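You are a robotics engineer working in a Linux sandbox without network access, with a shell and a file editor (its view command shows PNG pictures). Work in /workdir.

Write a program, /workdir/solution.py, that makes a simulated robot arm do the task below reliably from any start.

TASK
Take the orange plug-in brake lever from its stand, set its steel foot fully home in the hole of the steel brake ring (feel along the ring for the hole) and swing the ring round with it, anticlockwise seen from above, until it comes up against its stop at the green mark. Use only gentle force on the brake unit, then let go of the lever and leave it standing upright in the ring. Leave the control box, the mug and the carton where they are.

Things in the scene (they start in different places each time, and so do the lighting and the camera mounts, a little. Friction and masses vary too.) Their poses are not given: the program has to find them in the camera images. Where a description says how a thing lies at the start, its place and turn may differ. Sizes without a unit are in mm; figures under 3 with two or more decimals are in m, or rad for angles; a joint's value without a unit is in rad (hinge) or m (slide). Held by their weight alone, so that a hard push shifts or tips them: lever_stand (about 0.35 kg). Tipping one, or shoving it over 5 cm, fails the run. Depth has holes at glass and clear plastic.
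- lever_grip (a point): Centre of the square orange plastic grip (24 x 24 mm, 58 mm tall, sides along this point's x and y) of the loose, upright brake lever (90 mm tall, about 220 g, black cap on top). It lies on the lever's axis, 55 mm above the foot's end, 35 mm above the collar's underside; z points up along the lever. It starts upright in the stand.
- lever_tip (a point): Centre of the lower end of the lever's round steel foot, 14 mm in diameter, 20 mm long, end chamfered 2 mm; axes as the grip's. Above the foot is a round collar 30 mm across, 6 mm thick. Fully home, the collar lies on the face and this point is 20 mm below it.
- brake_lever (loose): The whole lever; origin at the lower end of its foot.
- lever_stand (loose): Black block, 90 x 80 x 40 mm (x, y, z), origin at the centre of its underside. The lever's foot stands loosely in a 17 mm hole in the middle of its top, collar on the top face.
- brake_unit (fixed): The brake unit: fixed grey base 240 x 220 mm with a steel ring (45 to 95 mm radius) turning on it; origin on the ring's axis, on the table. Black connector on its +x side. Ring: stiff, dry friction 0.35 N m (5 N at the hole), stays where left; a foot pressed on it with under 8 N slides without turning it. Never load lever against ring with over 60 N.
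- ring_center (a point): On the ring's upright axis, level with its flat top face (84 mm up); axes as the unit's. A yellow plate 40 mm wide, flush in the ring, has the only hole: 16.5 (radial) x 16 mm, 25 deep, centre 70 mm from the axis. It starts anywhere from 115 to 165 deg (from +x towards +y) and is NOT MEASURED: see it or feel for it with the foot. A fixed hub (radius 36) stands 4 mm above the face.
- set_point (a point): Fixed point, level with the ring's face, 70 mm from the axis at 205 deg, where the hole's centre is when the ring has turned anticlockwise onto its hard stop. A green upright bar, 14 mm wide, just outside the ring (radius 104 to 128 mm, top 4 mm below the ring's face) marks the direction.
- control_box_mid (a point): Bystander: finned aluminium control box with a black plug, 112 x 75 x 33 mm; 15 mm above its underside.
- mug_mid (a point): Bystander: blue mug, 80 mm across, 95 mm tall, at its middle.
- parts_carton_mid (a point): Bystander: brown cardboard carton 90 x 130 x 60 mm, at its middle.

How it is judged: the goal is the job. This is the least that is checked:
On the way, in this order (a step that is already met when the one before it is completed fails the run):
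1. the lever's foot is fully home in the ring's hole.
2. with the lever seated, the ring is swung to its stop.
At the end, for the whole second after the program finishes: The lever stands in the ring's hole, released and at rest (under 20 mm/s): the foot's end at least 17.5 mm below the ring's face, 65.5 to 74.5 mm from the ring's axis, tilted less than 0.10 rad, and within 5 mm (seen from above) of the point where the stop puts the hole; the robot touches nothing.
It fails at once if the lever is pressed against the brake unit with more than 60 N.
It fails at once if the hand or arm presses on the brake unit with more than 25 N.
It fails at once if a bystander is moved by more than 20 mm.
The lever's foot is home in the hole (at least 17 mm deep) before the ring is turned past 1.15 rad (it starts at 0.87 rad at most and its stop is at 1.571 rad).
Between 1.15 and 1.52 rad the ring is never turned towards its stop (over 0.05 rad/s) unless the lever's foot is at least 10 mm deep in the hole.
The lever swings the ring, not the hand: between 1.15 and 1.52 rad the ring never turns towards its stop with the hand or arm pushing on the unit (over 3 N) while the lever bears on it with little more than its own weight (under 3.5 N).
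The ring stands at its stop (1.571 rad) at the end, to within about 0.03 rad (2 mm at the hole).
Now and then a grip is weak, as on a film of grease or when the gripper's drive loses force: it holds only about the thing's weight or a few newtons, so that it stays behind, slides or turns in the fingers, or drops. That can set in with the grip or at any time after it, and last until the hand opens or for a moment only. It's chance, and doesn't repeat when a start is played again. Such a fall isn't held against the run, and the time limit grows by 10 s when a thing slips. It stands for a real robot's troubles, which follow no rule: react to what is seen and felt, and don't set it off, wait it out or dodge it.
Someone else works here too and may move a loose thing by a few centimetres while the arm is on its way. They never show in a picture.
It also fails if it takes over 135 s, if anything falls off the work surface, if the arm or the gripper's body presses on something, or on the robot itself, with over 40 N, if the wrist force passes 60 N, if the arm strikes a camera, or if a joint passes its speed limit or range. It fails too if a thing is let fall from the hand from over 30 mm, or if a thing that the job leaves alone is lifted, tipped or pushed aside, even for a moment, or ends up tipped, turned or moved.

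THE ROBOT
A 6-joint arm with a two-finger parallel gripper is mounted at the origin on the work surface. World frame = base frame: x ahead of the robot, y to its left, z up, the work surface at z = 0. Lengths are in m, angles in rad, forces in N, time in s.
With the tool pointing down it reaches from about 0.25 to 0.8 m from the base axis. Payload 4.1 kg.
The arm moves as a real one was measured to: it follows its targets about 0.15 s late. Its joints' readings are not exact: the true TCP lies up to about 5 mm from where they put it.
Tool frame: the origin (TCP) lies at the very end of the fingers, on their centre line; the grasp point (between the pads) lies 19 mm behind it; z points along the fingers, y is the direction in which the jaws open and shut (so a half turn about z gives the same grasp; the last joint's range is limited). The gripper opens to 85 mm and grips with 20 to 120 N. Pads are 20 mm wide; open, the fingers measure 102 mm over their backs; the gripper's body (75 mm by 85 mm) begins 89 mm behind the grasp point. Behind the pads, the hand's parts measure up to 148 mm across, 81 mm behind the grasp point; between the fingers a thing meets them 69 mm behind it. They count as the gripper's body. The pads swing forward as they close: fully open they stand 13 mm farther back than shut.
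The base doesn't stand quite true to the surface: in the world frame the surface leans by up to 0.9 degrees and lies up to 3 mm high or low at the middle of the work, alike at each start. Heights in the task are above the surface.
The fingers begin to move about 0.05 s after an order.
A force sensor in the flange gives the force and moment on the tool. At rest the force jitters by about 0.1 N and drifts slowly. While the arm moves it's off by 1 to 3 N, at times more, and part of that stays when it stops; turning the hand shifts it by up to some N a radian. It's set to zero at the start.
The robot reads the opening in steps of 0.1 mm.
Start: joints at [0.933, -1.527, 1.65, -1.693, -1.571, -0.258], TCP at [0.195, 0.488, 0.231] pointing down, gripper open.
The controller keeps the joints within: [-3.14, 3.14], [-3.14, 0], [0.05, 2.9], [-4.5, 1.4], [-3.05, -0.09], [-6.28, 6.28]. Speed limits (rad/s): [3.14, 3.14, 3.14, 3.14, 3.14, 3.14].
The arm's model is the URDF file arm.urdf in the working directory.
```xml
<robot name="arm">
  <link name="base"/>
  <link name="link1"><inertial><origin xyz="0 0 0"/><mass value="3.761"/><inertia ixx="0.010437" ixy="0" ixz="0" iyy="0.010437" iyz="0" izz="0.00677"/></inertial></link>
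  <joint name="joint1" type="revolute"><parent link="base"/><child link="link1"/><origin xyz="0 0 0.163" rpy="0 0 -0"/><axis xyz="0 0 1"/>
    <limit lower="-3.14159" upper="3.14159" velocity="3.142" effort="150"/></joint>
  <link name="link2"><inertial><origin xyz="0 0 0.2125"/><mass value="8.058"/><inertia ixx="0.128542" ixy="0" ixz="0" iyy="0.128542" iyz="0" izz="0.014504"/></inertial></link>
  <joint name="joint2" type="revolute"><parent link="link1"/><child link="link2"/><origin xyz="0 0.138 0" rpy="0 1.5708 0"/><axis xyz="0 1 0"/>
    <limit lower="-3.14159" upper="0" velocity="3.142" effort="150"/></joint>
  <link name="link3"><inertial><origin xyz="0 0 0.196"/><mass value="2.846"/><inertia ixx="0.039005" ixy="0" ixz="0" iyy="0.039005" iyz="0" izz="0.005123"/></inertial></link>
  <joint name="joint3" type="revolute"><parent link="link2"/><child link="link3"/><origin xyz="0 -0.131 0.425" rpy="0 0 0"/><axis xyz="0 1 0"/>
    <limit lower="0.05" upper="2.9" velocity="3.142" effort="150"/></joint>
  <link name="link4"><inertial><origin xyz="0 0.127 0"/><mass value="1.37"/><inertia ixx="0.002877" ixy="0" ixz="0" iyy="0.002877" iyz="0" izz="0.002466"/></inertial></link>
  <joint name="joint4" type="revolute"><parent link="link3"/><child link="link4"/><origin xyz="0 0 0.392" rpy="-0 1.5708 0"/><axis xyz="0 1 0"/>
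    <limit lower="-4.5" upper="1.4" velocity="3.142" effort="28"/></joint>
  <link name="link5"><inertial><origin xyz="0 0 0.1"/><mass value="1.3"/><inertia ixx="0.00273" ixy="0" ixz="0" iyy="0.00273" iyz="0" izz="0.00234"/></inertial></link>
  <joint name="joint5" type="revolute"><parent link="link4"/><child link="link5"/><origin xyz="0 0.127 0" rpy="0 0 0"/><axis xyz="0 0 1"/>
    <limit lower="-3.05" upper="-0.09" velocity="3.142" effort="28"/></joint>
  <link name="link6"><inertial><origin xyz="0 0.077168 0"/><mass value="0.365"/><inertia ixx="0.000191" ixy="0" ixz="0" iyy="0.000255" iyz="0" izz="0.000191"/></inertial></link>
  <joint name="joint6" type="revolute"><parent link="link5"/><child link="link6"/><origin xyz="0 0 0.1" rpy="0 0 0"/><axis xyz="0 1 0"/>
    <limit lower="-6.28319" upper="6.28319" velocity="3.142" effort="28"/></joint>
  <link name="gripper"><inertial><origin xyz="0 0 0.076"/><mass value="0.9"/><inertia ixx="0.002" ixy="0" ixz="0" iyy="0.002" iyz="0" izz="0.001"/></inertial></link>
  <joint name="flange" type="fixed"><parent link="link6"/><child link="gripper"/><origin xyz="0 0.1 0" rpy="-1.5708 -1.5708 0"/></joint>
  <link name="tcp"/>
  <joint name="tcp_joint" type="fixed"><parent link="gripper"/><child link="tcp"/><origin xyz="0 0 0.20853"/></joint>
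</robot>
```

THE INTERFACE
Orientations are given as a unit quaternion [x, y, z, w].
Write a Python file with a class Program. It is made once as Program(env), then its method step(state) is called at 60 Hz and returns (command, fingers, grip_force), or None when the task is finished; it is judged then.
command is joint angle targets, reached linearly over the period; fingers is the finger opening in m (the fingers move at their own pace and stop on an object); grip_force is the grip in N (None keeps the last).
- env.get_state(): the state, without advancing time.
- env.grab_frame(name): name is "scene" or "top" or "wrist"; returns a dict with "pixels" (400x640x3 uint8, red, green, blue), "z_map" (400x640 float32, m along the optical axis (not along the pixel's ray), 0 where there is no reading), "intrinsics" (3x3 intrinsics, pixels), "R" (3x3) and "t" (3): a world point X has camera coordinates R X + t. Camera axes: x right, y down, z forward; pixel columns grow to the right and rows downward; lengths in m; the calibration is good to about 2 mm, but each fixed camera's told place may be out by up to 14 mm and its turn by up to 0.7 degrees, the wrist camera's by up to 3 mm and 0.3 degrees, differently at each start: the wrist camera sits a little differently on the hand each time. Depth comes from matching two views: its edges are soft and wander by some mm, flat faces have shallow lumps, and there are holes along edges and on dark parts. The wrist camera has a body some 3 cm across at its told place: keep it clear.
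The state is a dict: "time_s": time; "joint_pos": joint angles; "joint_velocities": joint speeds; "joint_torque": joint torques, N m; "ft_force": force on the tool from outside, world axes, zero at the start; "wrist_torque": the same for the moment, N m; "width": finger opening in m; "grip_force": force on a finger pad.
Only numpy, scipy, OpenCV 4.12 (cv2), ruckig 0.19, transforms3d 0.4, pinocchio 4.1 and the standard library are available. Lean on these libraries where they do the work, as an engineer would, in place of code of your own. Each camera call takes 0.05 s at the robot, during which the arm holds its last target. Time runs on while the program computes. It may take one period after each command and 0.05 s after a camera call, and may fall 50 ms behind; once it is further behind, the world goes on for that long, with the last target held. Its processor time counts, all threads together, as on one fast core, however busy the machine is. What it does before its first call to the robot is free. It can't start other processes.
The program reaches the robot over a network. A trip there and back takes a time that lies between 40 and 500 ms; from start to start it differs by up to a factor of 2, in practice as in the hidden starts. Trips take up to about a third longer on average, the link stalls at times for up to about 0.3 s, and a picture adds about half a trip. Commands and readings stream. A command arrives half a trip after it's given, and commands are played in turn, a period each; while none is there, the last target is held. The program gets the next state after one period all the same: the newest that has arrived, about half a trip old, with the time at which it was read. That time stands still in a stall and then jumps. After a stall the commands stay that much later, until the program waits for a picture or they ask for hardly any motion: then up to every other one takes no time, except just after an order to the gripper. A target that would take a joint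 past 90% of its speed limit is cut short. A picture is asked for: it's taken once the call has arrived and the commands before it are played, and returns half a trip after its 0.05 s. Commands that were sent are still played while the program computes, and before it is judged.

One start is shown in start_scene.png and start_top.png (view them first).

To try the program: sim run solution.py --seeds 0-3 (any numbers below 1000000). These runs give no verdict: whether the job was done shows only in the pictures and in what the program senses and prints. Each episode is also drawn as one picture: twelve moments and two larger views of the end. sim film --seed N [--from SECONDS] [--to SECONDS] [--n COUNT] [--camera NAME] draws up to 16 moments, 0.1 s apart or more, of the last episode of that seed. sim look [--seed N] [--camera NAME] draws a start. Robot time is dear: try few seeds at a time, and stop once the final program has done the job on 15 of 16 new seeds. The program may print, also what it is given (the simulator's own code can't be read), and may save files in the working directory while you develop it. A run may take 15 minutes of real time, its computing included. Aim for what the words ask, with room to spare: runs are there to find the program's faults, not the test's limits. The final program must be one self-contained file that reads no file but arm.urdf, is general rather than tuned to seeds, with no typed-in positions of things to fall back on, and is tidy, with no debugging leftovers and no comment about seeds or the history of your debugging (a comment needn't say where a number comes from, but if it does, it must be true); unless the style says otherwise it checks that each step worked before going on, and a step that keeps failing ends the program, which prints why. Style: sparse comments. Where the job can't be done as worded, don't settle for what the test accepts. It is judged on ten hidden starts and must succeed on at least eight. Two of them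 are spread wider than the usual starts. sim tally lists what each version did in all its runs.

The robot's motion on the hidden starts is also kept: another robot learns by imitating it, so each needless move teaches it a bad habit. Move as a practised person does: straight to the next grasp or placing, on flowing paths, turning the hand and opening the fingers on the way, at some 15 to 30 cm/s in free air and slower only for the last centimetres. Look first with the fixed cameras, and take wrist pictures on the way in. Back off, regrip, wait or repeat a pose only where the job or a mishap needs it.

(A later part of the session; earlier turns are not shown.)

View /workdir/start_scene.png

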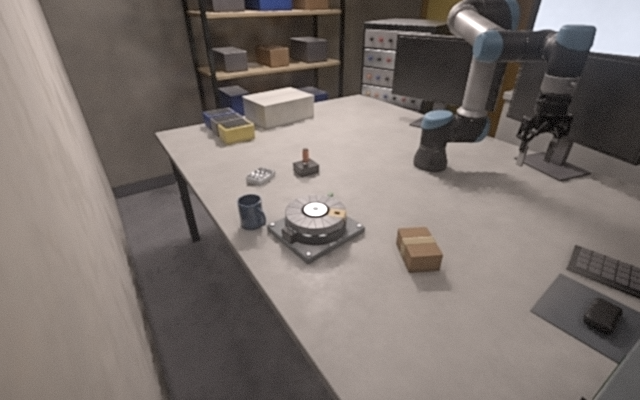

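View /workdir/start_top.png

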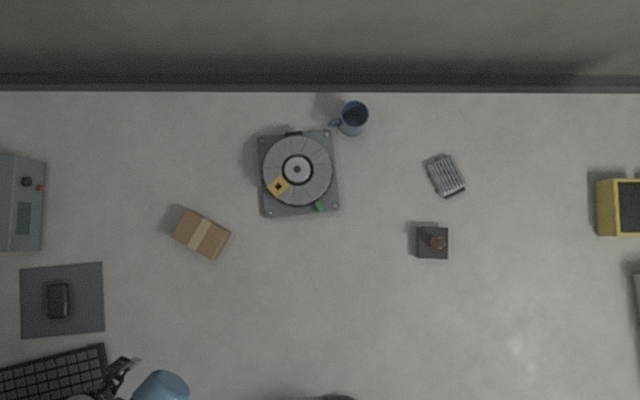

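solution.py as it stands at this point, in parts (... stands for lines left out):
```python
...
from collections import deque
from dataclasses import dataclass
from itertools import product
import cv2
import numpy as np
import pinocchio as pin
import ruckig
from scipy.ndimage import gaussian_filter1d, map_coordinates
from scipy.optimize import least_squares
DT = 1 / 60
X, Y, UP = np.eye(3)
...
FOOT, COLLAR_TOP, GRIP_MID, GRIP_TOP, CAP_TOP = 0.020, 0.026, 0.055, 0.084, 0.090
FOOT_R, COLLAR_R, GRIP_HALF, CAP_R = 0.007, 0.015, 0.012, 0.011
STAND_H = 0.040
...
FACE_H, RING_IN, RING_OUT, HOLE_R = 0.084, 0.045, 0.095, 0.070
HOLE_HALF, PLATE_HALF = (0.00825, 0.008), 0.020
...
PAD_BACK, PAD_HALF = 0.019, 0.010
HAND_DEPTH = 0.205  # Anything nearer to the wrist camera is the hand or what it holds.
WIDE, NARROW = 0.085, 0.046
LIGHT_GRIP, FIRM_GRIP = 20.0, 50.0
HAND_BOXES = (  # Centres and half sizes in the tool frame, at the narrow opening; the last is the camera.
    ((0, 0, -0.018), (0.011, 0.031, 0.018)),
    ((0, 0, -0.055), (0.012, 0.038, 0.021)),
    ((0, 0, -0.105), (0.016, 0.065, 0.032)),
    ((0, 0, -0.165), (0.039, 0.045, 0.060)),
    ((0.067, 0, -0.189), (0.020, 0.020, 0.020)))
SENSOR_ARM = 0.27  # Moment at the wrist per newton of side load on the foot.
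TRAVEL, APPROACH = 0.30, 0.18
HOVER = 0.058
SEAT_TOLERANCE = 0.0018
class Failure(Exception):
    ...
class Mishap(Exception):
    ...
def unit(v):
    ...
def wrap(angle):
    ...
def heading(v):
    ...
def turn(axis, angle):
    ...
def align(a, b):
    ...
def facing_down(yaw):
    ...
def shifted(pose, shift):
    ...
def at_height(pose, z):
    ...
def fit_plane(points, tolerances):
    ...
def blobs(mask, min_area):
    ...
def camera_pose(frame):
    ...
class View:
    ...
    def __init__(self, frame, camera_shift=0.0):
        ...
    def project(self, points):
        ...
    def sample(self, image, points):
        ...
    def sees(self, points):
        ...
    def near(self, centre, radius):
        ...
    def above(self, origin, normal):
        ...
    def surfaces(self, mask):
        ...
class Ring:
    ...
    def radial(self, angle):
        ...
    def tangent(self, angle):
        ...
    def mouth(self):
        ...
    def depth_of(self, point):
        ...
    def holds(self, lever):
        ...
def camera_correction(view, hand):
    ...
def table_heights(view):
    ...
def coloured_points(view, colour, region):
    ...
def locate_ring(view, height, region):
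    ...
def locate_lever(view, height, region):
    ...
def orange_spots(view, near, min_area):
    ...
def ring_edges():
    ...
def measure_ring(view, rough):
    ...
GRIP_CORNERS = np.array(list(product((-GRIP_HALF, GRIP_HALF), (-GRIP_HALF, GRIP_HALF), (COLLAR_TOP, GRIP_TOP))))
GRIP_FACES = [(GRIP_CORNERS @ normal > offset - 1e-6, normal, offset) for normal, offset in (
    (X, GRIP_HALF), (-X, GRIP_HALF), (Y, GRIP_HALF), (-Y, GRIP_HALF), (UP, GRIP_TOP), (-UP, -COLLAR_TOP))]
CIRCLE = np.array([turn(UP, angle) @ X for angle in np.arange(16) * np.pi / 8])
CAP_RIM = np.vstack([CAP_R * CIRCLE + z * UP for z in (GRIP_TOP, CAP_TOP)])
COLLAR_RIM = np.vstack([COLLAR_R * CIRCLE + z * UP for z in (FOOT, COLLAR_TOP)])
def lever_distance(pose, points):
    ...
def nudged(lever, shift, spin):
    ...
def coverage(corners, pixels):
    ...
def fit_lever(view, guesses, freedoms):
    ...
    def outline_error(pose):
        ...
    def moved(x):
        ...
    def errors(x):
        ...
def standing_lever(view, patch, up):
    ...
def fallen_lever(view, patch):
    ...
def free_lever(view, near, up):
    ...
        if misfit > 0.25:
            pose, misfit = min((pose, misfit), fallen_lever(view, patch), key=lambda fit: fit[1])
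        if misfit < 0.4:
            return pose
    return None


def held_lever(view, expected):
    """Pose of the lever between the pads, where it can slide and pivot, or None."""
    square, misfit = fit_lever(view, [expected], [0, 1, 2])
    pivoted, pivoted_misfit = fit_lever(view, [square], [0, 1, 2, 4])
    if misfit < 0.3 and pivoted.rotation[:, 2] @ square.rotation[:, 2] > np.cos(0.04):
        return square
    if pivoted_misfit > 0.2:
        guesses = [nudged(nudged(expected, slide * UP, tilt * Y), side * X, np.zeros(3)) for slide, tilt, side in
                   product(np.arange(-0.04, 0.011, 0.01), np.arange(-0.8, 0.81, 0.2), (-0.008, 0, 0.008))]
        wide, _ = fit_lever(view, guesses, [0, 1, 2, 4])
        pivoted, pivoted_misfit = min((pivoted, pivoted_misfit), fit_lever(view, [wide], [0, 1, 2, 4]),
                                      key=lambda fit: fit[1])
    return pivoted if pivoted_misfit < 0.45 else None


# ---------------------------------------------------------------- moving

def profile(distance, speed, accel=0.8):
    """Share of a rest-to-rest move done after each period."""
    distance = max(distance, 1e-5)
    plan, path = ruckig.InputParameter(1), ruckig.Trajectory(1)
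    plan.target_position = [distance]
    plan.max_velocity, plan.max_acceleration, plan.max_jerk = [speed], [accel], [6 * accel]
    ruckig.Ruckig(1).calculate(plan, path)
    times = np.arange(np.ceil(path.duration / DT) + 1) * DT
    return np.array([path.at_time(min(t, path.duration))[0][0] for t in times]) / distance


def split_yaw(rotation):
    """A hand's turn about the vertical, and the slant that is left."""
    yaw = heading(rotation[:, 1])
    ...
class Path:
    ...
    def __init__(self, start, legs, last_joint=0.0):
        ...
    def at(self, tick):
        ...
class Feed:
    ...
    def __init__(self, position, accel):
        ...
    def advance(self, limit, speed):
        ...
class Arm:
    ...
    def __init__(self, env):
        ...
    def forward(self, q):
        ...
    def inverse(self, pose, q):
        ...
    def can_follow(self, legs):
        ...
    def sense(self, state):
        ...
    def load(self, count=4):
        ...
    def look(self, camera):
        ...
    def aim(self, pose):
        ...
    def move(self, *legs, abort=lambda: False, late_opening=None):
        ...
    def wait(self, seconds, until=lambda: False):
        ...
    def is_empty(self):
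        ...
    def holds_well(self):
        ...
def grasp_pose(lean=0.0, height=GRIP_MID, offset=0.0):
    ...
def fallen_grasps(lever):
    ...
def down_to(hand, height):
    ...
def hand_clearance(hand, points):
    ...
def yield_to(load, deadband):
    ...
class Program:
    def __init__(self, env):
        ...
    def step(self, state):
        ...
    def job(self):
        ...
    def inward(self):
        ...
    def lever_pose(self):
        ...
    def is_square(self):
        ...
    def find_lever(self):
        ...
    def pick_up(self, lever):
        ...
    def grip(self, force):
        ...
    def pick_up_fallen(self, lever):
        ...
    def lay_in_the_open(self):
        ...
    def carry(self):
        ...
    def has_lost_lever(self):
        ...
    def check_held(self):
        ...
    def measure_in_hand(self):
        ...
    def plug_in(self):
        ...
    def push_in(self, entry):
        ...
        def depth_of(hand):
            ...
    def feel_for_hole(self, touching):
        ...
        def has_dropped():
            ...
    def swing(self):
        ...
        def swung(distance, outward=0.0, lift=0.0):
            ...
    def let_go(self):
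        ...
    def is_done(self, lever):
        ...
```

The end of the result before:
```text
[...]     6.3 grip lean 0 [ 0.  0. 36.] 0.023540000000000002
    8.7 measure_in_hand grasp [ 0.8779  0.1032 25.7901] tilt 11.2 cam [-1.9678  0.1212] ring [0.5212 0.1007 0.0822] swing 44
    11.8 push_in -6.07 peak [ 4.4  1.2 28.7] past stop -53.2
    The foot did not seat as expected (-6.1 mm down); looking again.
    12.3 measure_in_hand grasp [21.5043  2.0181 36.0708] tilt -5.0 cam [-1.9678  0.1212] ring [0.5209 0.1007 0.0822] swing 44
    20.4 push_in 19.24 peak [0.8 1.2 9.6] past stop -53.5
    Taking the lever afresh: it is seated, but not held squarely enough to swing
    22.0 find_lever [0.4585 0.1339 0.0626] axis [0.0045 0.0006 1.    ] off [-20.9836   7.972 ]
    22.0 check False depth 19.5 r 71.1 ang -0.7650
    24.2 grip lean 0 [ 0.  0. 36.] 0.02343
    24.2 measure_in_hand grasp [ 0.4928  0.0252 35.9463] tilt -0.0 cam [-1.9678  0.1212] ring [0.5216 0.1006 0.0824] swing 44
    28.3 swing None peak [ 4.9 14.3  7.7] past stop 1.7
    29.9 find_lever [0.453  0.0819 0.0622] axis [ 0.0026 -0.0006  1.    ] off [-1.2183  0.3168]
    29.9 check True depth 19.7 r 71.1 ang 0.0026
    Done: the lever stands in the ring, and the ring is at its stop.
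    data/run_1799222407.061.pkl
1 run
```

```bash
cd /workdir; cat > an18.py <<'E'
import pickle,sys,time
import solution as S
from solution import *
np.set_printoptions(precision=1,suppress=True,linewidth=150)
m=pin.buildModelFromUrdf('arm.urdf'); D=m.createData(); f=m.getFrameId('tcp')
ims=[]
for fn,k in [a.split(':') for a in sys.argv[1:]]:
    fr,log,ev=pickle.load(open(fn,'rb'))
    pin.framesForwardKinematics(m,D,fr[0]['st']['joint_pos']); M=D.oMf[f].inverse()*camera_pose(fr[0])
    F=[F for F in fr if F['phase']=='measure_in_hand'][int(k)]; v=View(F); T=camera_pose(F)*M.inverse(); g=T*grasp_pose().inverse()
    o=S.fit_lever
    def spy(*a):
        p,mf=o(*a); r=g.inverse()*p; print('  ',len(a[1]),r.translation*1000,np.degrees(pin.log3(r.rotation)),round(mf,3)); return p,mf
    S.fit_lever=spy; t=time.process_time(); L=held_lever(v,g); print(time.process_time()-t); S.fit_lever=o
    im=v.rgb[...,::-1].clip(0,255).astype('u1'); im=cv2.resize(im,None,fx=3,fy=3,interpolation=cv2.INTER_CUBIC)
    if L:
      for sh in (GRIP_CORNERS,CAP_RIM,COLLAR_RIM): cv2.polylines(im,[cv2.convexHull((v.project(L.translation+sh@L.rotation.T)*3+1).astype('i4'))],True,(0,255,0))
    ims.append(im[400:1000,700:1200])
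cv2.imwrite('m.png',np.hstack(ims))
E
python an18.py data/run_1799222407.061.pkl:0 data/run_1799222407.061.pkl:1 old/run_1799221927.529.pkl:0 old/run_1799222037.002.pkl:0
```

View /workdir/m.png

```text
   1 [-1.9  0.3 -0. ] [-0. -0.  0.] 0.697
   1 [2.4 0.4 0.6] [-0. -4.  0.] 0.683
   162 [-13.8  -1.6   5.3] [-0. -1.  0.] 0.276
   1 [-15.   -2.    0.2] [-0.  -0.5  0. ] 0.223
1.225531004
   1 [-1.3  0.6  1. ] [-0. -0.  0.] 0.751
   1 [7.  0.5 2.4] [-0.  -6.9  0. ] 0.737
   162 [-35.7   0.4  21.1] [-0. 44.  0.] 0.507
   1 [-33.7   0.7  24.6] [-0.  43.4  0. ] 0.36
1.124930209
   1 [ -0.6   1.3 -11.1] [-0. -0.  0.] 0.717
   1 [  2.2   3.2 -16.1] [-0.  -3.7  0. ] 0.68
   162 [  7.8  -0.5 -16.4] [-0.   0.6  0. ] 0.213
   1 [  7.3  -1.  -15.2] [-0.   1.2  0. ] 0.163
1.0348941539999998
   1 [-1.1 -0.5  8.2] [-0. -0. -0.] 0.647
   1 [ 1.5 -0.7  8.5] [-0.  -2.2 -0. ] 0.584
   162 [ 14.   -2.4 -30.9] [ -0.  -25.3  -0. ] 0.336
   1 [ 16.6  -2.4 -32. ] [ -0.  -29.3  -0. ] 0.341
1.1936916359999996
```

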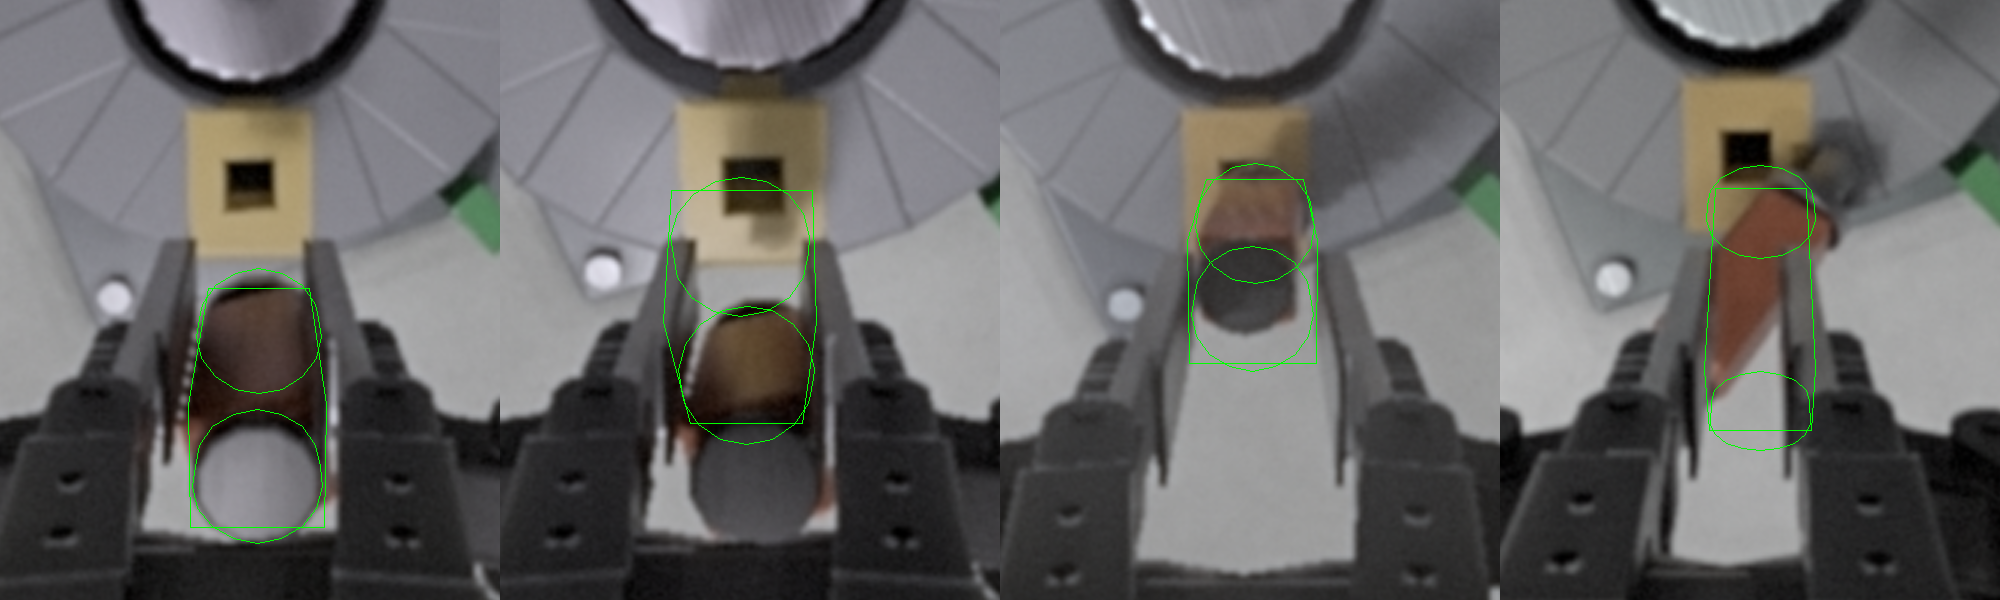

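```bash
cd /workdir; python - <<'E'
s=open('solution.py').read()
def cut(a,b,new):
    global s
    i=s.index(a); j=s.index(b,i); s=s[:i]+new+s[j:]
cut("def held_lever","# ---------------------------------------------------------------- moving",'''def held_lever(view, expected):
    """Pose of the lever between the pads, where it can slide and pivot, or None."""
    cloud = view.points[view.near(expected.translation, 0.10)].astype(float)
    local = (cloud - expected.act(GRIP_MID * UP)) @ expected.rotation
    slab = cloud[(np.abs(local[:, 1]) < 0.008) & (np.linalg.norm(local, axis=1) < 0.06)][::12]

    def support(pose, tolerance):
        return np.clip(1 - np.square(lever_distance(pose, slab) / tolerance), 0, 1).sum()

    def fit_from(guess):
        pose, misfit = fit_lever(view, [guess], [0, 1, 2])
        pivoted, pivoted_misfit = fit_lever(view, [pose], [0, 1, 2, 4])
        if pivoted.rotation[:, 2] @ pose.rotation[:, 2] < np.cos(0.04):
            return pivoted, pivoted_misfit
        return pose, misfit

    pose, misfit = fit_from(expected)
    if misfit > 0.2 or support(pose, 0.002) < 60:
        slides, sides, tilts = np.arange(-0.05, 0.016, 0.005), np.arange(-0.02, 0.021, 0.005), np.arange(-7, 8) * 0.12
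        guesses = (nudged(expected, slide * UP + side * X, tilt * Y) for slide, side, tilt in product(slides, sides, tilts))
        other = fit_from(max(guesses, key=lambda guess: support(guess, 0.004)))
        pose, misfit = max((pose, misfit), other, key=lambda fit: support(fit[0], 0.002))
    return pose if misfit < 0.8 and support(pose, 0.002) > 30 else None


''')
open('solution.py','w').write(s)
E
sed -i 's/^import solution as S/import solution as S/' an18.py
python an18.py data/run_1799222407.061.pkl:0 data/run_1799222407.061.pkl:1 old/run_1799221927.529.pkl:0 old/run_1799222037.002.pkl:0
cat > an19.py <<'E'
import pickle,sys,time,glob,re
import solution as S
from solution import *
np.set_printoptions(precision=1,suppress=True,linewidth=150)
m=pin.buildModelFromUrdf('arm.urdf'); D=m.createData(); f=m.getFrameId('tcp')
for fn in sorted(glob.glob('old/run_17992219*')+glob.glob('old/run_17992222*')+glob.glob('old/run_17992218*')):
    fr,log,ev=pickle.load(open(fn,'rb'))
    pin.framesForwardKinematics(m,D,fr[0]['st']['joint_pos']); T0=D.oMf[f].copy(); M=T0.inverse()*camera_pose(fr[0]); cs=camera_correction(View(fr[0]),T0)
    for F,e in zip([F for F in fr if F['phase']=='measure_in_hand'],[e for e in ev if 'measure_in' in e]):
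        tilt=float(re.search(r'tilt (\S+)',e)[1]); G=grasp_pose(np.radians(tilt),.055,.012) if tilt>40 else grasp_pose()
        T=camera_pose(F)*M.inverse(); v=View(F,T.rotation@cs); g=T*G.inverse(); t=time.process_time(); L=held_lever(v,g); t=time.process_time()-t
        if L is None: print(None,e[20:62]); continue
        cloud=v.points[v.near(g.translation,.1)].astype(float); loc=(cloud-g.act(GRIP_MID*UP))@g.rotation; slab=cloud[(abs(loc[:,1])<.008)&(np.linalg.norm(loc,axis=1)<.06)][::12]
        print((L.inverse()*T).translation*1000,round(np.clip(1-(lever_distance(L,slab)/.002)**2,0,1).sum()),round(fit_lever(v,[L],[0,1,2])[1],2),round(t,2),e[20:62])
E
python an19.py
```

View /workdir/m.png

```text
   1 [-1.9  0.3 -0. ] [-0. -0.  0.] 0.697
   1 [2.4 0.4 0.6] [-0. -4.  0.] 0.683
   1 [-15.6  -2.    0.1] [-0. -0.  0.] 0.23
   1 [-15.   -2.    0.2] [-0.  -0.5  0. ] 0.223
0.8385742040000002
   1 [-1.3  0.6  1. ] [-0. -0.  0.] 0.751
   1 [7.  0.5 2.4] [-0.  -6.9  0. ] 0.737
   1 [-25.   -2.    2.2] [-0.   6.9  0. ] 0.33
   1 [-22.5  -1.9   1.9] [-0.   4.9  0. ] 0.32
0.858458878
   1 [ -0.6   1.3 -11.1] [-0. -0.  0.] 0.717
   1 [  2.2   3.2 -16.1] [-0.  -3.7  0. ] 0.68
   1 [ 7.2  2.2 10.1] [-0. -0.  0.] 0.668
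   1 [6.5 3.1 9.8] [-0.   2.4  0. ] 0.637
1.0043119640000002
   1 [-1.1 -0.5  8.2] [-0. -0. -0.] 0.647
   1 [ 1.5 -0.7  8.5] [-0.  -2.2 -0. ] 0.584
   1 [-16.8   0.6   1.7] [-0.  13.8 -0. ] 0.79
   1 [-13.1   0.9   1.2] [-0.  10.4 -0. ] 0.719
0.8666274439999997
[-2.  -0.3 41.4] 229 0.08 0.3  grasp [-2.0125 -0.316  41.3714] tilt 53.0
[ 0.7 -0.  35.9] 188 0.04 0.36  grasp [ 0.7475 -0.0055 35.893 ] tilt 0.0 
[-1.9 -0.3 47.6] 230 0.06 0.36  grasp [-1.8955 -0.2597 47.8132] tilt 45.0
[-0.4  0.1 36. ] 182 0.05 0.33  grasp [-0.4402  0.061  35.9894] tilt -0.0
[-0.4 -1.7 89.8] 76 0.13 1.08 grasp [-9.0584  0.7445 51.4004] tilt -1.3 
[-2.6 -0.2 39.3] 246 0.09 0.33  grasp [-2.655  -0.2034 39.2959] tilt 45.0
[ 0.6 -0.  35.9] 183 0.07 0.35  grasp [ 0.6177 -0.0394 35.9424] tilt -0.0
[  2.2 -10.2  21.2] 68 0.49 1.24  grasp [ 0.5253 -0.2041 44.0615] tilt 45.0
None  grasp [ 0.7593 -0.007  36.1067] tilt -0.0
[ 0.4 -0.2 44. ] 223 0.07 0.98  grasp [ 0.7957  0.0311 32.3613] tilt -0.0
[ 0.8 -0.  36.1] 182 0.05 0.29  grasp [ 1.0121  0.0268 36.2848] tilt -0.0
[-0.2  0.1 36.6] 173 0.05 0.3  grasp [-0.22    0.1378 36.6325] tilt -0.0
[ 1.2 -0.  36. ] 176 0.05 0.33 grasp [ 1.2484 -0.0474 35.941 ] tilt -0.0 
[ 0.1  0.  36.4] 174 0.04 0.36 grasp [ 0.0875  0.0067 36.381 ] tilt -0.0 
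[ 0.5  0.1 35.9] 179 0.06 0.34 grasp [ 0.5378  0.0971 35.8847] tilt -0.0 
[ 0.6  0.  40.6] 165 0.04 0.36 grasp [ 0.5907  0.009  40.573 ] tilt 0.0 c
```

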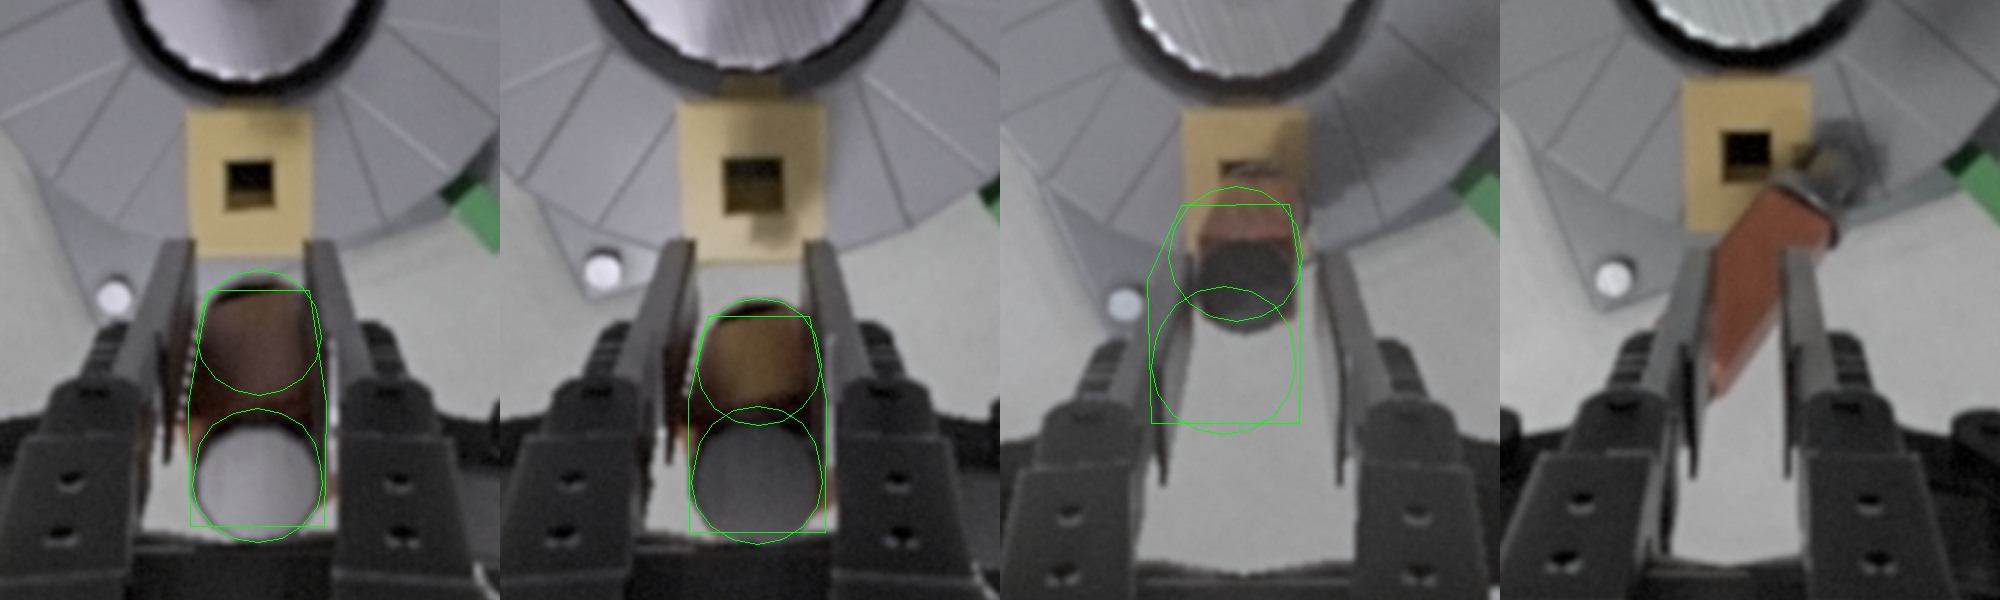

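```bash
cd /workdir; sed -i 's/return pose if misfit < 0.8 and/return pose if misfit < 0.5 and/' solution.py; awk 'length>120{print FILENAME": "FNR": "length}' solution.py; wc -l solution.py; sed -n '1,45p;405,900p' solution.py
```

```text
solution.py: 455: 124
1001 solution.py
"""Plug the brake lever into the brake ring and swing the ring to its stop."""
from collections import deque
from dataclasses import dataclass
from itertools import product

import cv2
import numpy as np
import pinocchio as pin
import ruckig
from scipy.ndimage import gaussian_filter1d, map_coordinates
from scipy.optimize import least_squares

DT = 1 / 60
X, Y, UP = np.eye(3)

# The lever; heights are measured from the end of its foot.
FOOT, COLLAR_TOP, GRIP_MID, GRIP_TOP, CAP_TOP = 0.020, 0.026, 0.055, 0.084, 0.090
FOOT_R, COLLAR_R, GRIP_HALF, CAP_R = 0.007, 0.015, 0.012, 0.011
STAND_H = 0.040

# The brake unit.
FACE_H, RING_IN, RING_OUT, HOLE_R = 0.084, 0.045, 0.095, 0.070
HOLE_HALF, PLATE_HALF = (0.00825, 0.008), 0.020

# The hand.
PAD_BACK, PAD_HALF = 0.019, 0.010
HAND_DEPTH = 0.205  # Anything nearer to the wrist camera is the hand or what it holds.
WIDE, NARROW = 0.085, 0.046
LIGHT_GRIP, FIRM_GRIP = 20.0, 50.0
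HAND_BOXES = (  # Centres and half sizes in the tool frame, at the narrow opening; the last is the camera.
    ((0, 0, -0.018), (0.011, 0.031, 0.018)),
    ((0, 0, -0.055), (0.012, 0.038, 0.021)),
    ((0, 0, -0.105), (0.016, 0.065, 0.032)),
    ((0, 0, -0.165), (0.039, 0.045, 0.060)),
    ((0.067, 0, -0.189), (0.020, 0.020, 0.020)))
SENSOR_ARM = 0.27  # Moment at the wrist per newton of side load on the foot.

TRAVEL, APPROACH = 0.30, 0.18
HOVER = 0.058
SEAT_TOLERANCE = 0.0018


class Failure(Exception):
    """A step that can't be completed; ends the program."""



def fallen_lever(view, patch):
    """Fit a lying or leaning lever to an orange patch."""
    patch = patch[np.linalg.norm(patch - np.median(patch, axis=0), axis=1) < 0.036]
    if len(patch) < 60:
        return None, np.inf
    middle = np.median(patch, axis=0)
    axis = np.linalg.svd(patch - patch.mean(axis=0), full_matrices=False)[2][0]
    top = unit(UP - axis * axis[2])
    rough = pin.SE3(np.c_[top, np.cross(axis, top), axis], middle - GRIP_HALF * top - GRIP_MID * axis)
    guesses = [nudged(rough, np.zeros(3), roll * UP) for roll in np.arange(-2, 2) * np.pi / 8]
    pose, misfit = fit_lever(view, guesses, list(range(6)))
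    # The grip looks the same both ways round; the foot and collar show in the depth.
    cloud = view.points[view.near(middle, 0.07)]
    both = (pose, nudged(pose, np.zeros(3), np.pi * X))
    pose = max(both, key=lambda option: (np.abs(lever_distance(option, cloud)) < 0.002).sum())
    return fit_lever(view, [pose], list(range(6))) if misfit < 0.6 else (pose, misfit)


def free_lever(view, near, up):
    """Pose of the lever outside the hand in a wrist picture, or None."""
    for patch in orange_spots(view, near, 12)[:4]:
        pose, misfit = standing_lever(view, patch, up)
        if misfit > 0.25:
            pose, misfit = min((pose, misfit), fallen_lever(view, patch), key=lambda fit: fit[1])
        if misfit < 0.4:
            return pose
    return None


def held_lever(view, expected):
    """Pose of the lever between the pads, where it can slide and pivot, or None."""
    cloud = view.points[view.near(expected.translation, 0.10)].astype(float)
    local = (cloud - expected.act(GRIP_MID * UP)) @ expected.rotation
    slab = cloud[(np.abs(local[:, 1]) < 0.008) & (np.linalg.norm(local, axis=1) < 0.06)][::12]

    def support(pose, tolerance):
        return np.clip(1 - np.square(lever_distance(pose, slab) / tolerance), 0, 1).sum()

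    def fit_from(guess):
        pose, misfit = fit_lever(view, [guess], [0, 1, 2])
        pivoted, pivoted_misfit = fit_lever(view, [pose], [0, 1, 2, 4])
        if pivoted.rotation[:, 2] @ pose.rotation[:, 2] < np.cos(0.04):
            return pivoted, pivoted_misfit
        return pose, misfit

    pose, misfit = fit_from(expected)
    if misfit > 0.2 or support(pose, 0.002) < 60:
        slides, sides, tilts = np.arange(-0.05, 0.016, 0.005), np.arange(-0.02, 0.021, 0.005), np.arange(-7, 8) * 0.12
        guesses = (nudged(expected, slide * UP + side * X, tilt * Y) for slide, side, tilt in product(slides, sides, tilts))
        other = fit_from(max(guesses, key=lambda guess: support(guess, 0.004)))
        pose, misfit = max((pose, misfit), other, key=lambda fit: support(fit[0], 0.002))
    return pose if misfit < 0.5 and support(pose, 0.002) > 30 else None


# ---------------------------------------------------------------- moving

def profile(distance, speed, accel=0.8):
    """Share of a rest-to-rest move done after each period."""
    distance = max(distance, 1e-5)
    plan, path = ruckig.InputParameter(1), ruckig.Trajectory(1)
    plan.target_position = [distance]
    plan.max_velocity, plan.max_acceleration, plan.max_jerk = [speed], [accel], [6 * accel]
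    ruckig.Ruckig(1).calculate(plan, path)
    times = np.arange(np.ceil(path.duration / DT) + 1) * DT
    return np.array([path.at_time(min(t, path.duration))[0][0] for t in times]) / distance


def split_yaw(rotation):
    """A hand's turn about the vertical, and the slant that is left."""
    yaw = heading(rotation[:, 1])
    return yaw, turn(UP, -yaw) @ rotation


class Path:
    """Blended legs (pose, speed, overlap); each starts `overlap` seconds before the last one ends."""

    def __init__(self, start, legs, last_joint=0.0):
        self.start, self.parts, self.ticks = start, [], 0
        for pose, speed, overlap in legs:
            (old_yaw, old_slant), (new_yaw, new_slant) = split_yaw(start.rotation), split_yaw(pose.rotation)
            yaw = wrap(new_yaw - old_yaw)
            if abs(yaw) > 0.5 and abs(last_joint - yaw) > max(4.3, abs(last_joint)):
                yaw -= 2 * np.pi * np.sign(yaw)  # The long way round, to unwind the wrist.
            last_joint -= yaw
            shift, slant = pose.translation - start.translation, pin.log3(new_slant @ old_slant.T)
            share = profile(max(np.linalg.norm(shift), 0.18 * np.hypot(yaw, np.linalg.norm(slant))), speed)
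            begin = max(self.ticks - round(overlap / DT), self.ticks - len(share) + 1, 0)
            self.parts.append((begin + np.arange(len(share)), share, shift, yaw, slant))
            start, self.ticks = pose, begin + len(share) - 1

    def at(self, tick):
        position, (total_yaw, rotation) = self.start.translation, split_yaw(self.start.rotation)
        for ticks, share, shift, yaw, slant in self.parts:
            done = np.interp(tick, ticks, share)
            position, total_yaw = position + done * shift, total_yaw + done * yaw
            rotation = pin.exp3(done * slant) @ rotation
        return pin.SE3(turn(UP, total_yaw) @ rotation, position)


class Feed:
    """One-way progress that eases up to a limit, which may keep moving."""

    def __init__(self, position, accel):
        self.position, self.speed, self.accel = position, 0.0, accel

    def advance(self, limit, speed):
        self.speed = max(0.0, min(speed, self.speed + self.accel * DT, 5 * (limit - self.position)))
        self.position += self.speed * DT
        return self.position


class Arm:
    """Cartesian motion of the TCP. Methods that take time are generators that yield once a period."""

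    def __init__(self, env):
        self.env = env
        self.model = pin.buildModelFromUrdf("arm.urdf")
        self.data = self.model.createData()
        self.tcp = self.model.getFrameId("tcp")
        self.wrenches = deque(maxlen=30)
        self.sense(env.get_state())
        self.q = np.array(self.state["joint_pos"], float)
        self.target = self.forward(self.q)
        self.opening, self.grip_force = WIDE, LIGHT_GRIP
        frame = env.grab_frame("wrist")
        self.mount = self.target.inverse() * camera_pose(frame)
        self.camera_shift = camera_correction(View(frame), self.target)

    def forward(self, q):
        pin.framesForwardKinematics(self.model, self.data, q)
        return self.data.oMf[self.tcp].copy()

    def inverse(self, pose, q):
        """Joint angles near q for the pose, or None if it is out of reach."""
        for _ in range(8):
            now = self.forward(q)
            error = np.r_[pose.translation - now.translation, pin.log3(pose.rotation @ now.rotation.T)]
            if np.abs(error).max() < 2e-6:
                inside = (q > self.model.lowerPositionLimit + 0.1) & (q < self.model.upperPositionLimit - 0.1)
                return q if inside.all() else None
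            jacobian = pin.computeFrameJacobian(self.model, self.data, q, self.tcp, pin.LOCAL_WORLD_ALIGNED)
            q = q + np.linalg.lstsq(jacobian, error, rcond=None)[0]
        return None

    def can_follow(self, legs):
        """Whether the legs can be run from here with room to spare in reach and joint speed."""
        path, q = Path(self.target, legs, self.q[5]), self.q
        for tick in range(5, path.ticks + 5, 5):
            last, q = q, self.inverse(path.at(tick), q)
            if q is None or not 0.5 < q[2] < 2.6 or np.abs(q - last).max() > 2.3 * 5 * DT:
                return False
        return True

    def sense(self, state):
        self.state = state
        self.pose = self.forward(np.asarray(state["joint_pos"], float))
        self.wrenches.append(np.r_[state["ft_force"], state["wrist_torque"]])

    def load(self, count=4):
        """Force on the foot. Its side parts come from the moments, which drift far less."""
        wrench = np.mean(list(self.wrenches)[-count:], axis=0)
        return np.array([-wrench[4] / SENSOR_ARM, wrench[3] / SENSOR_ARM, wrench[2]])

    def look(self, camera):
        frame = self.env.grab_frame(camera)
        if camera != "wrist":
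            return View(frame)
        # The joint readings at hand are older than the picture; its own pose tells where the hand was.
        self.pose = camera_pose(frame) * self.mount.inverse()
        return View(frame, self.pose.rotation @ self.camera_shift)

    def aim(self, pose):
        q = self.inverse(pose, self.q)
        if q is None or np.abs(q - self.q).max() > 2.7 * DT:
            raise Failure("a pose on the way is out of the arm's reach")
        self.q, self.target = q, pose

    def move(self, *legs, abort=lambda: False, late_opening=None):
        """Follow the legs; brakes and returns False if abort() comes true."""
        path, tick, rate = Path(self.target, legs, self.q[5]), 0.0, 1.0
        while tick < path.ticks and rate > 0:
            tick += rate
            self.aim(path.at(tick))
            if late_opening is not None and (path.ticks - tick) * DT < 0.25:
                self.opening = late_opening
            yield
            if rate < 1 or abort():
                rate -= 1 / 20
        return rate == 1

    def wait(self, seconds, until=lambda: False):
        for _ in range(round(seconds / DT)):
            if until():
                return True
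            yield
        return until()

    def is_empty(self):
        return self.state["width"] < 0.016

    def holds_well(self):
        return 0.019 < self.state["width"] < 0.027 and self.state["grip_force"] > 0.5 * LIGHT_GRIP


# ---------------------------------------------------------------- the job

def grasp_pose(lean=0.0, height=GRIP_MID, offset=0.0):
    """The hand in the lever's frame; it leans towards the lever's x, the camera on the foot's side."""
    rotation = turn(Y, lean) @ facing_down(0.0)
    return pin.SE3(rotation, np.array([offset, 0.0, height]) + PAD_BACK * rotation[:, 2])


def fallen_grasps(lever):
    """Ways to take a fallen lever, best first: its pose in the jaws, the grasp, whether that can stand it up."""
    slope = np.arccos(lever.rotation[2, 2])
    offsets = (0.009, 0.012, 0.014, 0.016)
    for lean in sorted(np.radians([15, 25, 35, 45, 53]), key=lambda lean: abs(lean - slope / 2)):
        for offset, height in product(offsets, (GRIP_MID, 0.063, 0.070)):
            yield lever, grasp_pose(lean, height, offset), True
    for roll, lean, offset, height in product((0, 0.25, -0.25, 0.5, -0.5), (0, 0.35, -0.3, 0.7),
                                              offsets, (GRIP_MID, 0.065, 0.045)):
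        yield nudged(lever, np.zeros(3), roll * UP), grasp_pose(slope + lean, height, offset), False


def down_to(hand, height):
    """Legs that cross at a safe height and come straight down."""
    return [(at_height(hand, height), APPROACH, 0.25), (hand, APPROACH, 0.25)]


def hand_clearance(hand, points):
    """Least distance from the points to the half-open hand."""
    local = (points - hand.translation) @ hand.rotation
    return min((np.abs(local - centre) - half).max(axis=1).min(initial=np.inf) for centre, half in HAND_BOXES)


def yield_to(load, deadband):
    """How far to give way to a load in one period; slow enough to be stable with the link's delay."""
    return np.sign(load) * np.maximum(np.abs(load) - deadband, 0) * 0.00015 * DT


class Program:
    def __init__(self, env):
        self.arm = Arm(env)
        self.ring = None
        self.grasp = None  # The hand in the lever's frame.
        self.spot = None  # Where to look for the lever's top.
        self.view = None  # The last wrist picture of the free lever.
        self.clutter = None  # Points of whatever stands on the table.
        self.unloaded = np.zeros(3)  # The force reading with the lever hanging free.
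        self.script = self.job()

    def step(self, state):
        self.arm.sense(state)
        try:
            next(self.script)
        except StopIteration:
            return None
        except Failure as failure:
            print(f"Stopped: {failure}")
            return None
        return self.arm.q, self.arm.opening, self.arm.grip_force

    def job(self):
        view = self.arm.look("top")
        height, reach = table_heights(view)
        self.ring = locate_ring(view, height, reach)
        self.spot = rough = locate_lever(view, height, reach)
        raised = reach & (height > 0.015) & (height < 0.12)
        self.clutter = np.c_[view.points[raised][:, :2], height[raised]].astype(float)
        lever = yield from self.find_lever()
        # A small difference is the top camera's error, which all it saw largely shares.
        error = (lever.translation - rough) * [1, 1, 0]
        if np.linalg.norm(error) < 0.032:
            self.ring.centre += 0.7 * error
            self.clutter += 0.7 * error

        for _ in range(9):
            try:
                yield from self.pick_up(lever)
                if not self.ring.holds(lever):
                    yield from self.carry()
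                yield from self.plug_in()
                yield from self.swing()
            except Mishap as mishap:
                print(f"Taking the lever afresh: {mishap}")
            yield from self.let_go()
            lever = yield from self.find_lever()
            if self.is_done(lever):
                print("Done: the lever stands in the ring, and the ring is at its stop.")
                return
        raise Failure("the job is still not done after nine grasps")

    def inward(self):
        """The yaw at which the jaws close along the ring and the camera looks over it."""
        return self.ring.hole + np.pi

    def lever_pose(self):
        return self.arm.pose * self.grasp.inverse()

    def is_square(self):
        """Whether the lever is held from straight above, about its middle."""
        offset = np.linalg.norm(self.grasp.translation - grasp_pose().translation)
        return offset < 0.008 and self.grasp.rotation[2, 2] < -0.99

    def find_lever(self):
        """Go above the lever's expected place and measure it there; widen the search if it is gone."""
        arm, leads = self.arm, None
        for looks_left in reversed(range(6)):
            hover = pin.SE3(facing_down(self.inward()), np.r_[self.spot[:2], max(self.spot[2], 0.11) + 0.05])
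            clear = at_height(arm.target, max(arm.target.translation[2], hover.translation[2]))
            yield from arm.move((clear, APPROACH, 0), (hover, TRAVEL, 0.25))
            self.view = view = arm.look("wrist")
            lever = free_lever(view, self.spot, self.ring.normal)
            if lever is not None:
                self.spot = lever.act(GRIP_MID * UP) + (CAP_TOP - GRIP_MID) * UP
                outline = lever.translation + GRIP_CORNERS @ lever.rotation.T
                unhidden = view.sample((view.beyond_hand | ~view.valid).astype(np.float32), outline).min() > 0.5
                if unhidden and np.linalg.norm((self.spot - hover.translation)[:2]) < 0.10 or not looks_left:
                    return lever
                continue
            if not leads:
                leads = [np.median(patch, axis=0) + 0.05 * UP for source in (view, arm.look("scene"), arm.look("top"))
                         for patch in orange_spots(source, self.spot, 6)[:1]]
                leads.append(hover.act(-0.15 * X) - 0.05 * UP)
            self.spot = leads.pop(0)
        raise Failure("the lever can't be found")

    def pick_up(self, lever):
        arm = self.arm
        sides = [nudged(lever, np.zeros(3), quarter * np.pi / 2 * UP) for quarter in range(4)]
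        if lever.rotation[2, 2] > 0.97:
            self.grasp, arm.opening = grasp_pose(), WIDE
            hand = max(sides, key=lambda side: side.rotation[:, 0] @ arm.target.rotation[:, 0]) * self.grasp
            over = shifted(arm.target, (hand.translation - arm.target.translation) * [1, 1, 0])
            yield from arm.move((over, APPROACH, 0), (hand, APPROACH, 0.5), late_opening=NARROW)
            yield from self.grip(LIGHT_GRIP)
        else:
            yield from self.pick_up_fallen(max(sides, key=lambda side: side.rotation[2, 0]))

    def grip(self, force):
        arm = self.arm
        self.unloaded = arm.load(15)
        for _ in range(3):
            arm.opening, arm.grip_force = 0.0, force
            yield from arm.wait(1.8, lambda: arm.holds_well() or arm.is_empty())
            if arm.holds_well():
                return
            if not 0.019 < arm.state["width"] < 0.036:
                break
            arm.opening = NARROW
            yield from arm.wait(1.5, lambda: arm.state["width"] > NARROW - 0.008)
        raise Mishap("the fingers did not close firmly on the grip")

    def pick_up_fallen(self, lever):
        """Take a lever whose x points upwards in a slanting grasp, from which it can be stood up."""
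        arm, middle = self.arm, lever.act(GRIP_MID * UP)
        nearby = self.view.surfaces(self.view.near(middle, 0.2))[::3]
        in_the_way = (nearby[:, 2] > middle[2] - 0.008) | (np.linalg.norm(nearby - middle, axis=1) < 0.06)
        nearby = nearby[in_the_way & (lever_distance(lever, nearby) > 0.005)]
        farther = self.clutter[np.linalg.norm((self.clutter - middle)[:, :2], axis=1) > 0.09]
        farther = farther[np.linalg.norm(farther - middle, axis=1) < 0.3]
        for rolled, grasp, can_stand in fallen_grasps(lever):
            hand = rolled * grasp
            if (hand.rotation[2, 2] > -0.55 or hand_clearance(hand, nearby) < 0.001
                    or can_stand and hand_clearance(hand, farther) < 0.008):
                continue
            legs = down_to(hand, arm.target.translation[2])
            if arm.can_follow(legs):
                break
        else:
            raise Failure("the fallen lever lies where the hand can't take it")
        self.grasp, arm.opening = grasp, NARROW
        yield from arm.move(*legs)
        yield from self.grip(FIRM_GRIP)
        if not can_stand:
            yield from self.lay_in_the_open()
            raise Mishap("it had to be moved to where the hand can slant")

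    def lay_in_the_open(self):
        """Lay the held lever on free table where a slanting grasp can reach it."""
        arm, view = self.arm, self.view
        height, reach = table_heights(view)
        things = view.surfaces(height > 0.015)[::10]
        things = np.vstack([self.clutter[::3], things[lever_distance(self.lever_pose(), things) > 0.01]])
        origin, normal = fit_plane(view.surfaces(reach & (np.abs(height) < 0.003))[::20], (0.01,))
        places = [radius * turn(UP, bearing) @ X for radius, bearing in
                  product(np.arange(0.38, 0.60, 0.03), np.arange(-1.0, 1.0, 0.08))]
        places.sort(key=lambda place: np.linalg.norm(place - arm.target.translation))
        lifted = at_height(arm.target, max(0.15, arm.target.translation[2] + 0.05))
        for place in places:
            if np.linalg.norm((things - place)[:, :2], axis=1).min() < 0.08:
                continue
            middle = place + (COLLAR_R + 0.001 - (place - origin) @ normal) * UP
            axes = [turn(UP, angle) @ unit(place) for angle in (1.6, -1.6, 0.8, -0.8)]
            for axis in sorted(axes, key=lambda axis: -axis @ self.lever_pose().rotation[:, 2]):
                lever = pin.SE3(np.c_[UP, np.cross(axis, UP), axis], middle - GRIP_MID * axis)
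                later = lever * grasp_pose(np.pi / 4, GRIP_MID, 0.011)
                legs = [(lifted, APPROACH, 0), *down_to(lever * self.grasp, lifted.translation[2])]
                if (hand_clearance(later, things) > 0.025 and arm.can_follow(legs)
                        and arm.can_follow(down_to(later, 0.16))):
                    if (yield from arm.move(*legs, abort=self.has_lost_lever)):
                        self.spot = middle
                    return
        raise Failure("there is no free place to lay the lever")

    def carry(self):
        """Lift the lever clear and bring it upright over the hole."""
        arm, ring = self.arm, self.ring
        tip = ring.mouth() + HOVER * UP + 0.005 * ring.radial(ring.hole)
        for away in np.radians([0, 30, -30, 60, -60, 90, -90, 120, -120]):
            hover = pin.SE3(turn(UP, self.inward() + away), tip) * self.grasp
            lifted = at_height(arm.target, max(hover.translation[2], arm.target.translation[2] + 0.07))
            legs = [(lifted, APPROACH, 0), (hover, TRAVEL, 0.4)]
            if self.is_square() or arm.can_follow([*legs, (shifted(hover, -(HOVER + FOOT) * UP), APPROACH, 0)]):
                break
        else:
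            raise Failure("the lever can't be brought over the hole in this grasp")
        yield from arm.move(*legs, abort=self.has_lost_lever)
        self.check_held()

    def has_lost_lever(self):
        if not self.arm.is_empty():
            self.spot = np.r_[self.arm.pose.translation[:2], 0.14]
        return self.arm.is_empty()

    def check_held(self):
        if self.has_lost_lever():
            raise Mishap("it slipped out of the fingers")

    def measure_in_hand(self):
        """Measure the held lever and the ring in one picture, so that the camera's error cancels."""
        arm = self.arm
        for _ in range(3):
            view = arm.look("wrist")
            self.check_held()
            lever, ring = held_lever(view, self.lever_pose()), measure_ring(view, self.ring)
            if lever is not None and ring is not None:
                self.ring, self.grasp = ring, lever.inverse() * arm.pose
                return lever
            if self.ring.depth_of(self.lever_pose().translation) > -0.01:
                raise Mishap("its place in the ring is unclear")
            aside = 0.02 * UP + 0.02 * self.ring.radial(self.ring.hole)
            yield from arm.move((shifted(arm.target, aside), APPROACH, 0))
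        raise Failure("the lever in the hand or the ring's hole can't be made out")

    def plug_in(self):
        """Set the foot home and leave the lever held so that it can be swung."""
        arm, misses = self.arm, 0
        for _ in range(5):
            lever = yield from self.measure_in_hand()
            ring, upright = self.ring, align(lever.rotation[:, 2], self.ring.normal) @ lever.rotation
            depth = ring.depth_of(lever.translation)
            if not ring.holds(lever):
                entry = pin.SE3(upright, ring.mouth()) * self.grasp
                if depth > -0.012:
                    yield from arm.move((shifted(arm.target, 0.025 * UP), APPROACH, 0))
                depth = yield from self.push_in(entry)
            elif depth < FOOT - 0.0007:
                entry = shifted(arm.target, depth * ring.normal)
                depth = yield from self.push_in(entry)
            if misses and depth < 0.003:
                entry = yield from self.feel_for_hole(shifted(entry, -depth * ring.normal))
                if entry is not None:
                    self.grasp = pin.SE3(upright, ring.mouth()).inverse() * entry
                    depth = yield from self.push_in(entry)
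            if abs(depth - FOOT) < SEAT_TOLERANCE:
                if not self.is_square():
                    raise Mishap("it is seated, but not held squarely enough to swing")
                return
            print(f"The foot did not seat as expected ({depth * 1000:.1f} mm down); looking again.")
            if depth < 0.003:
                misses += 1
                yield from arm.move((shifted(arm.pose, 0.035 * UP), APPROACH, 0))
            elif ring.holds((yield from self.measure_in_hand())):
                if not self.is_square():
                    raise Mishap("it moved in the fingers on the way into the hole")
                yield from self.let_go()
                yield from self.grip(LIGHT_GRIP)
        raise Failure("the foot won't go into the hole")

    def push_in(self, entry):
        """Lower the foot through the entry pose until it bears; returns its depth.

        The readings come late, so where contact may come the target leads the measured hand only slightly.
        """
        arm, axis = self.arm, self.ring.normal

        def depth_of(hand):
            return (entry.translation - hand.translation) @ axis

        feed = Feed(depth_of(arm.target), 0.6)
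        lining_up = Path(shifted(arm.target, feed.position * axis), [(entry, APPROACH, 0)])
        starts_free, give, home = feed.position < -0.005, np.zeros(3), FOOT + 0.0005
        pad_force, trusted = arm.state["grip_force"], self.is_square() and arm.holds_well()
```

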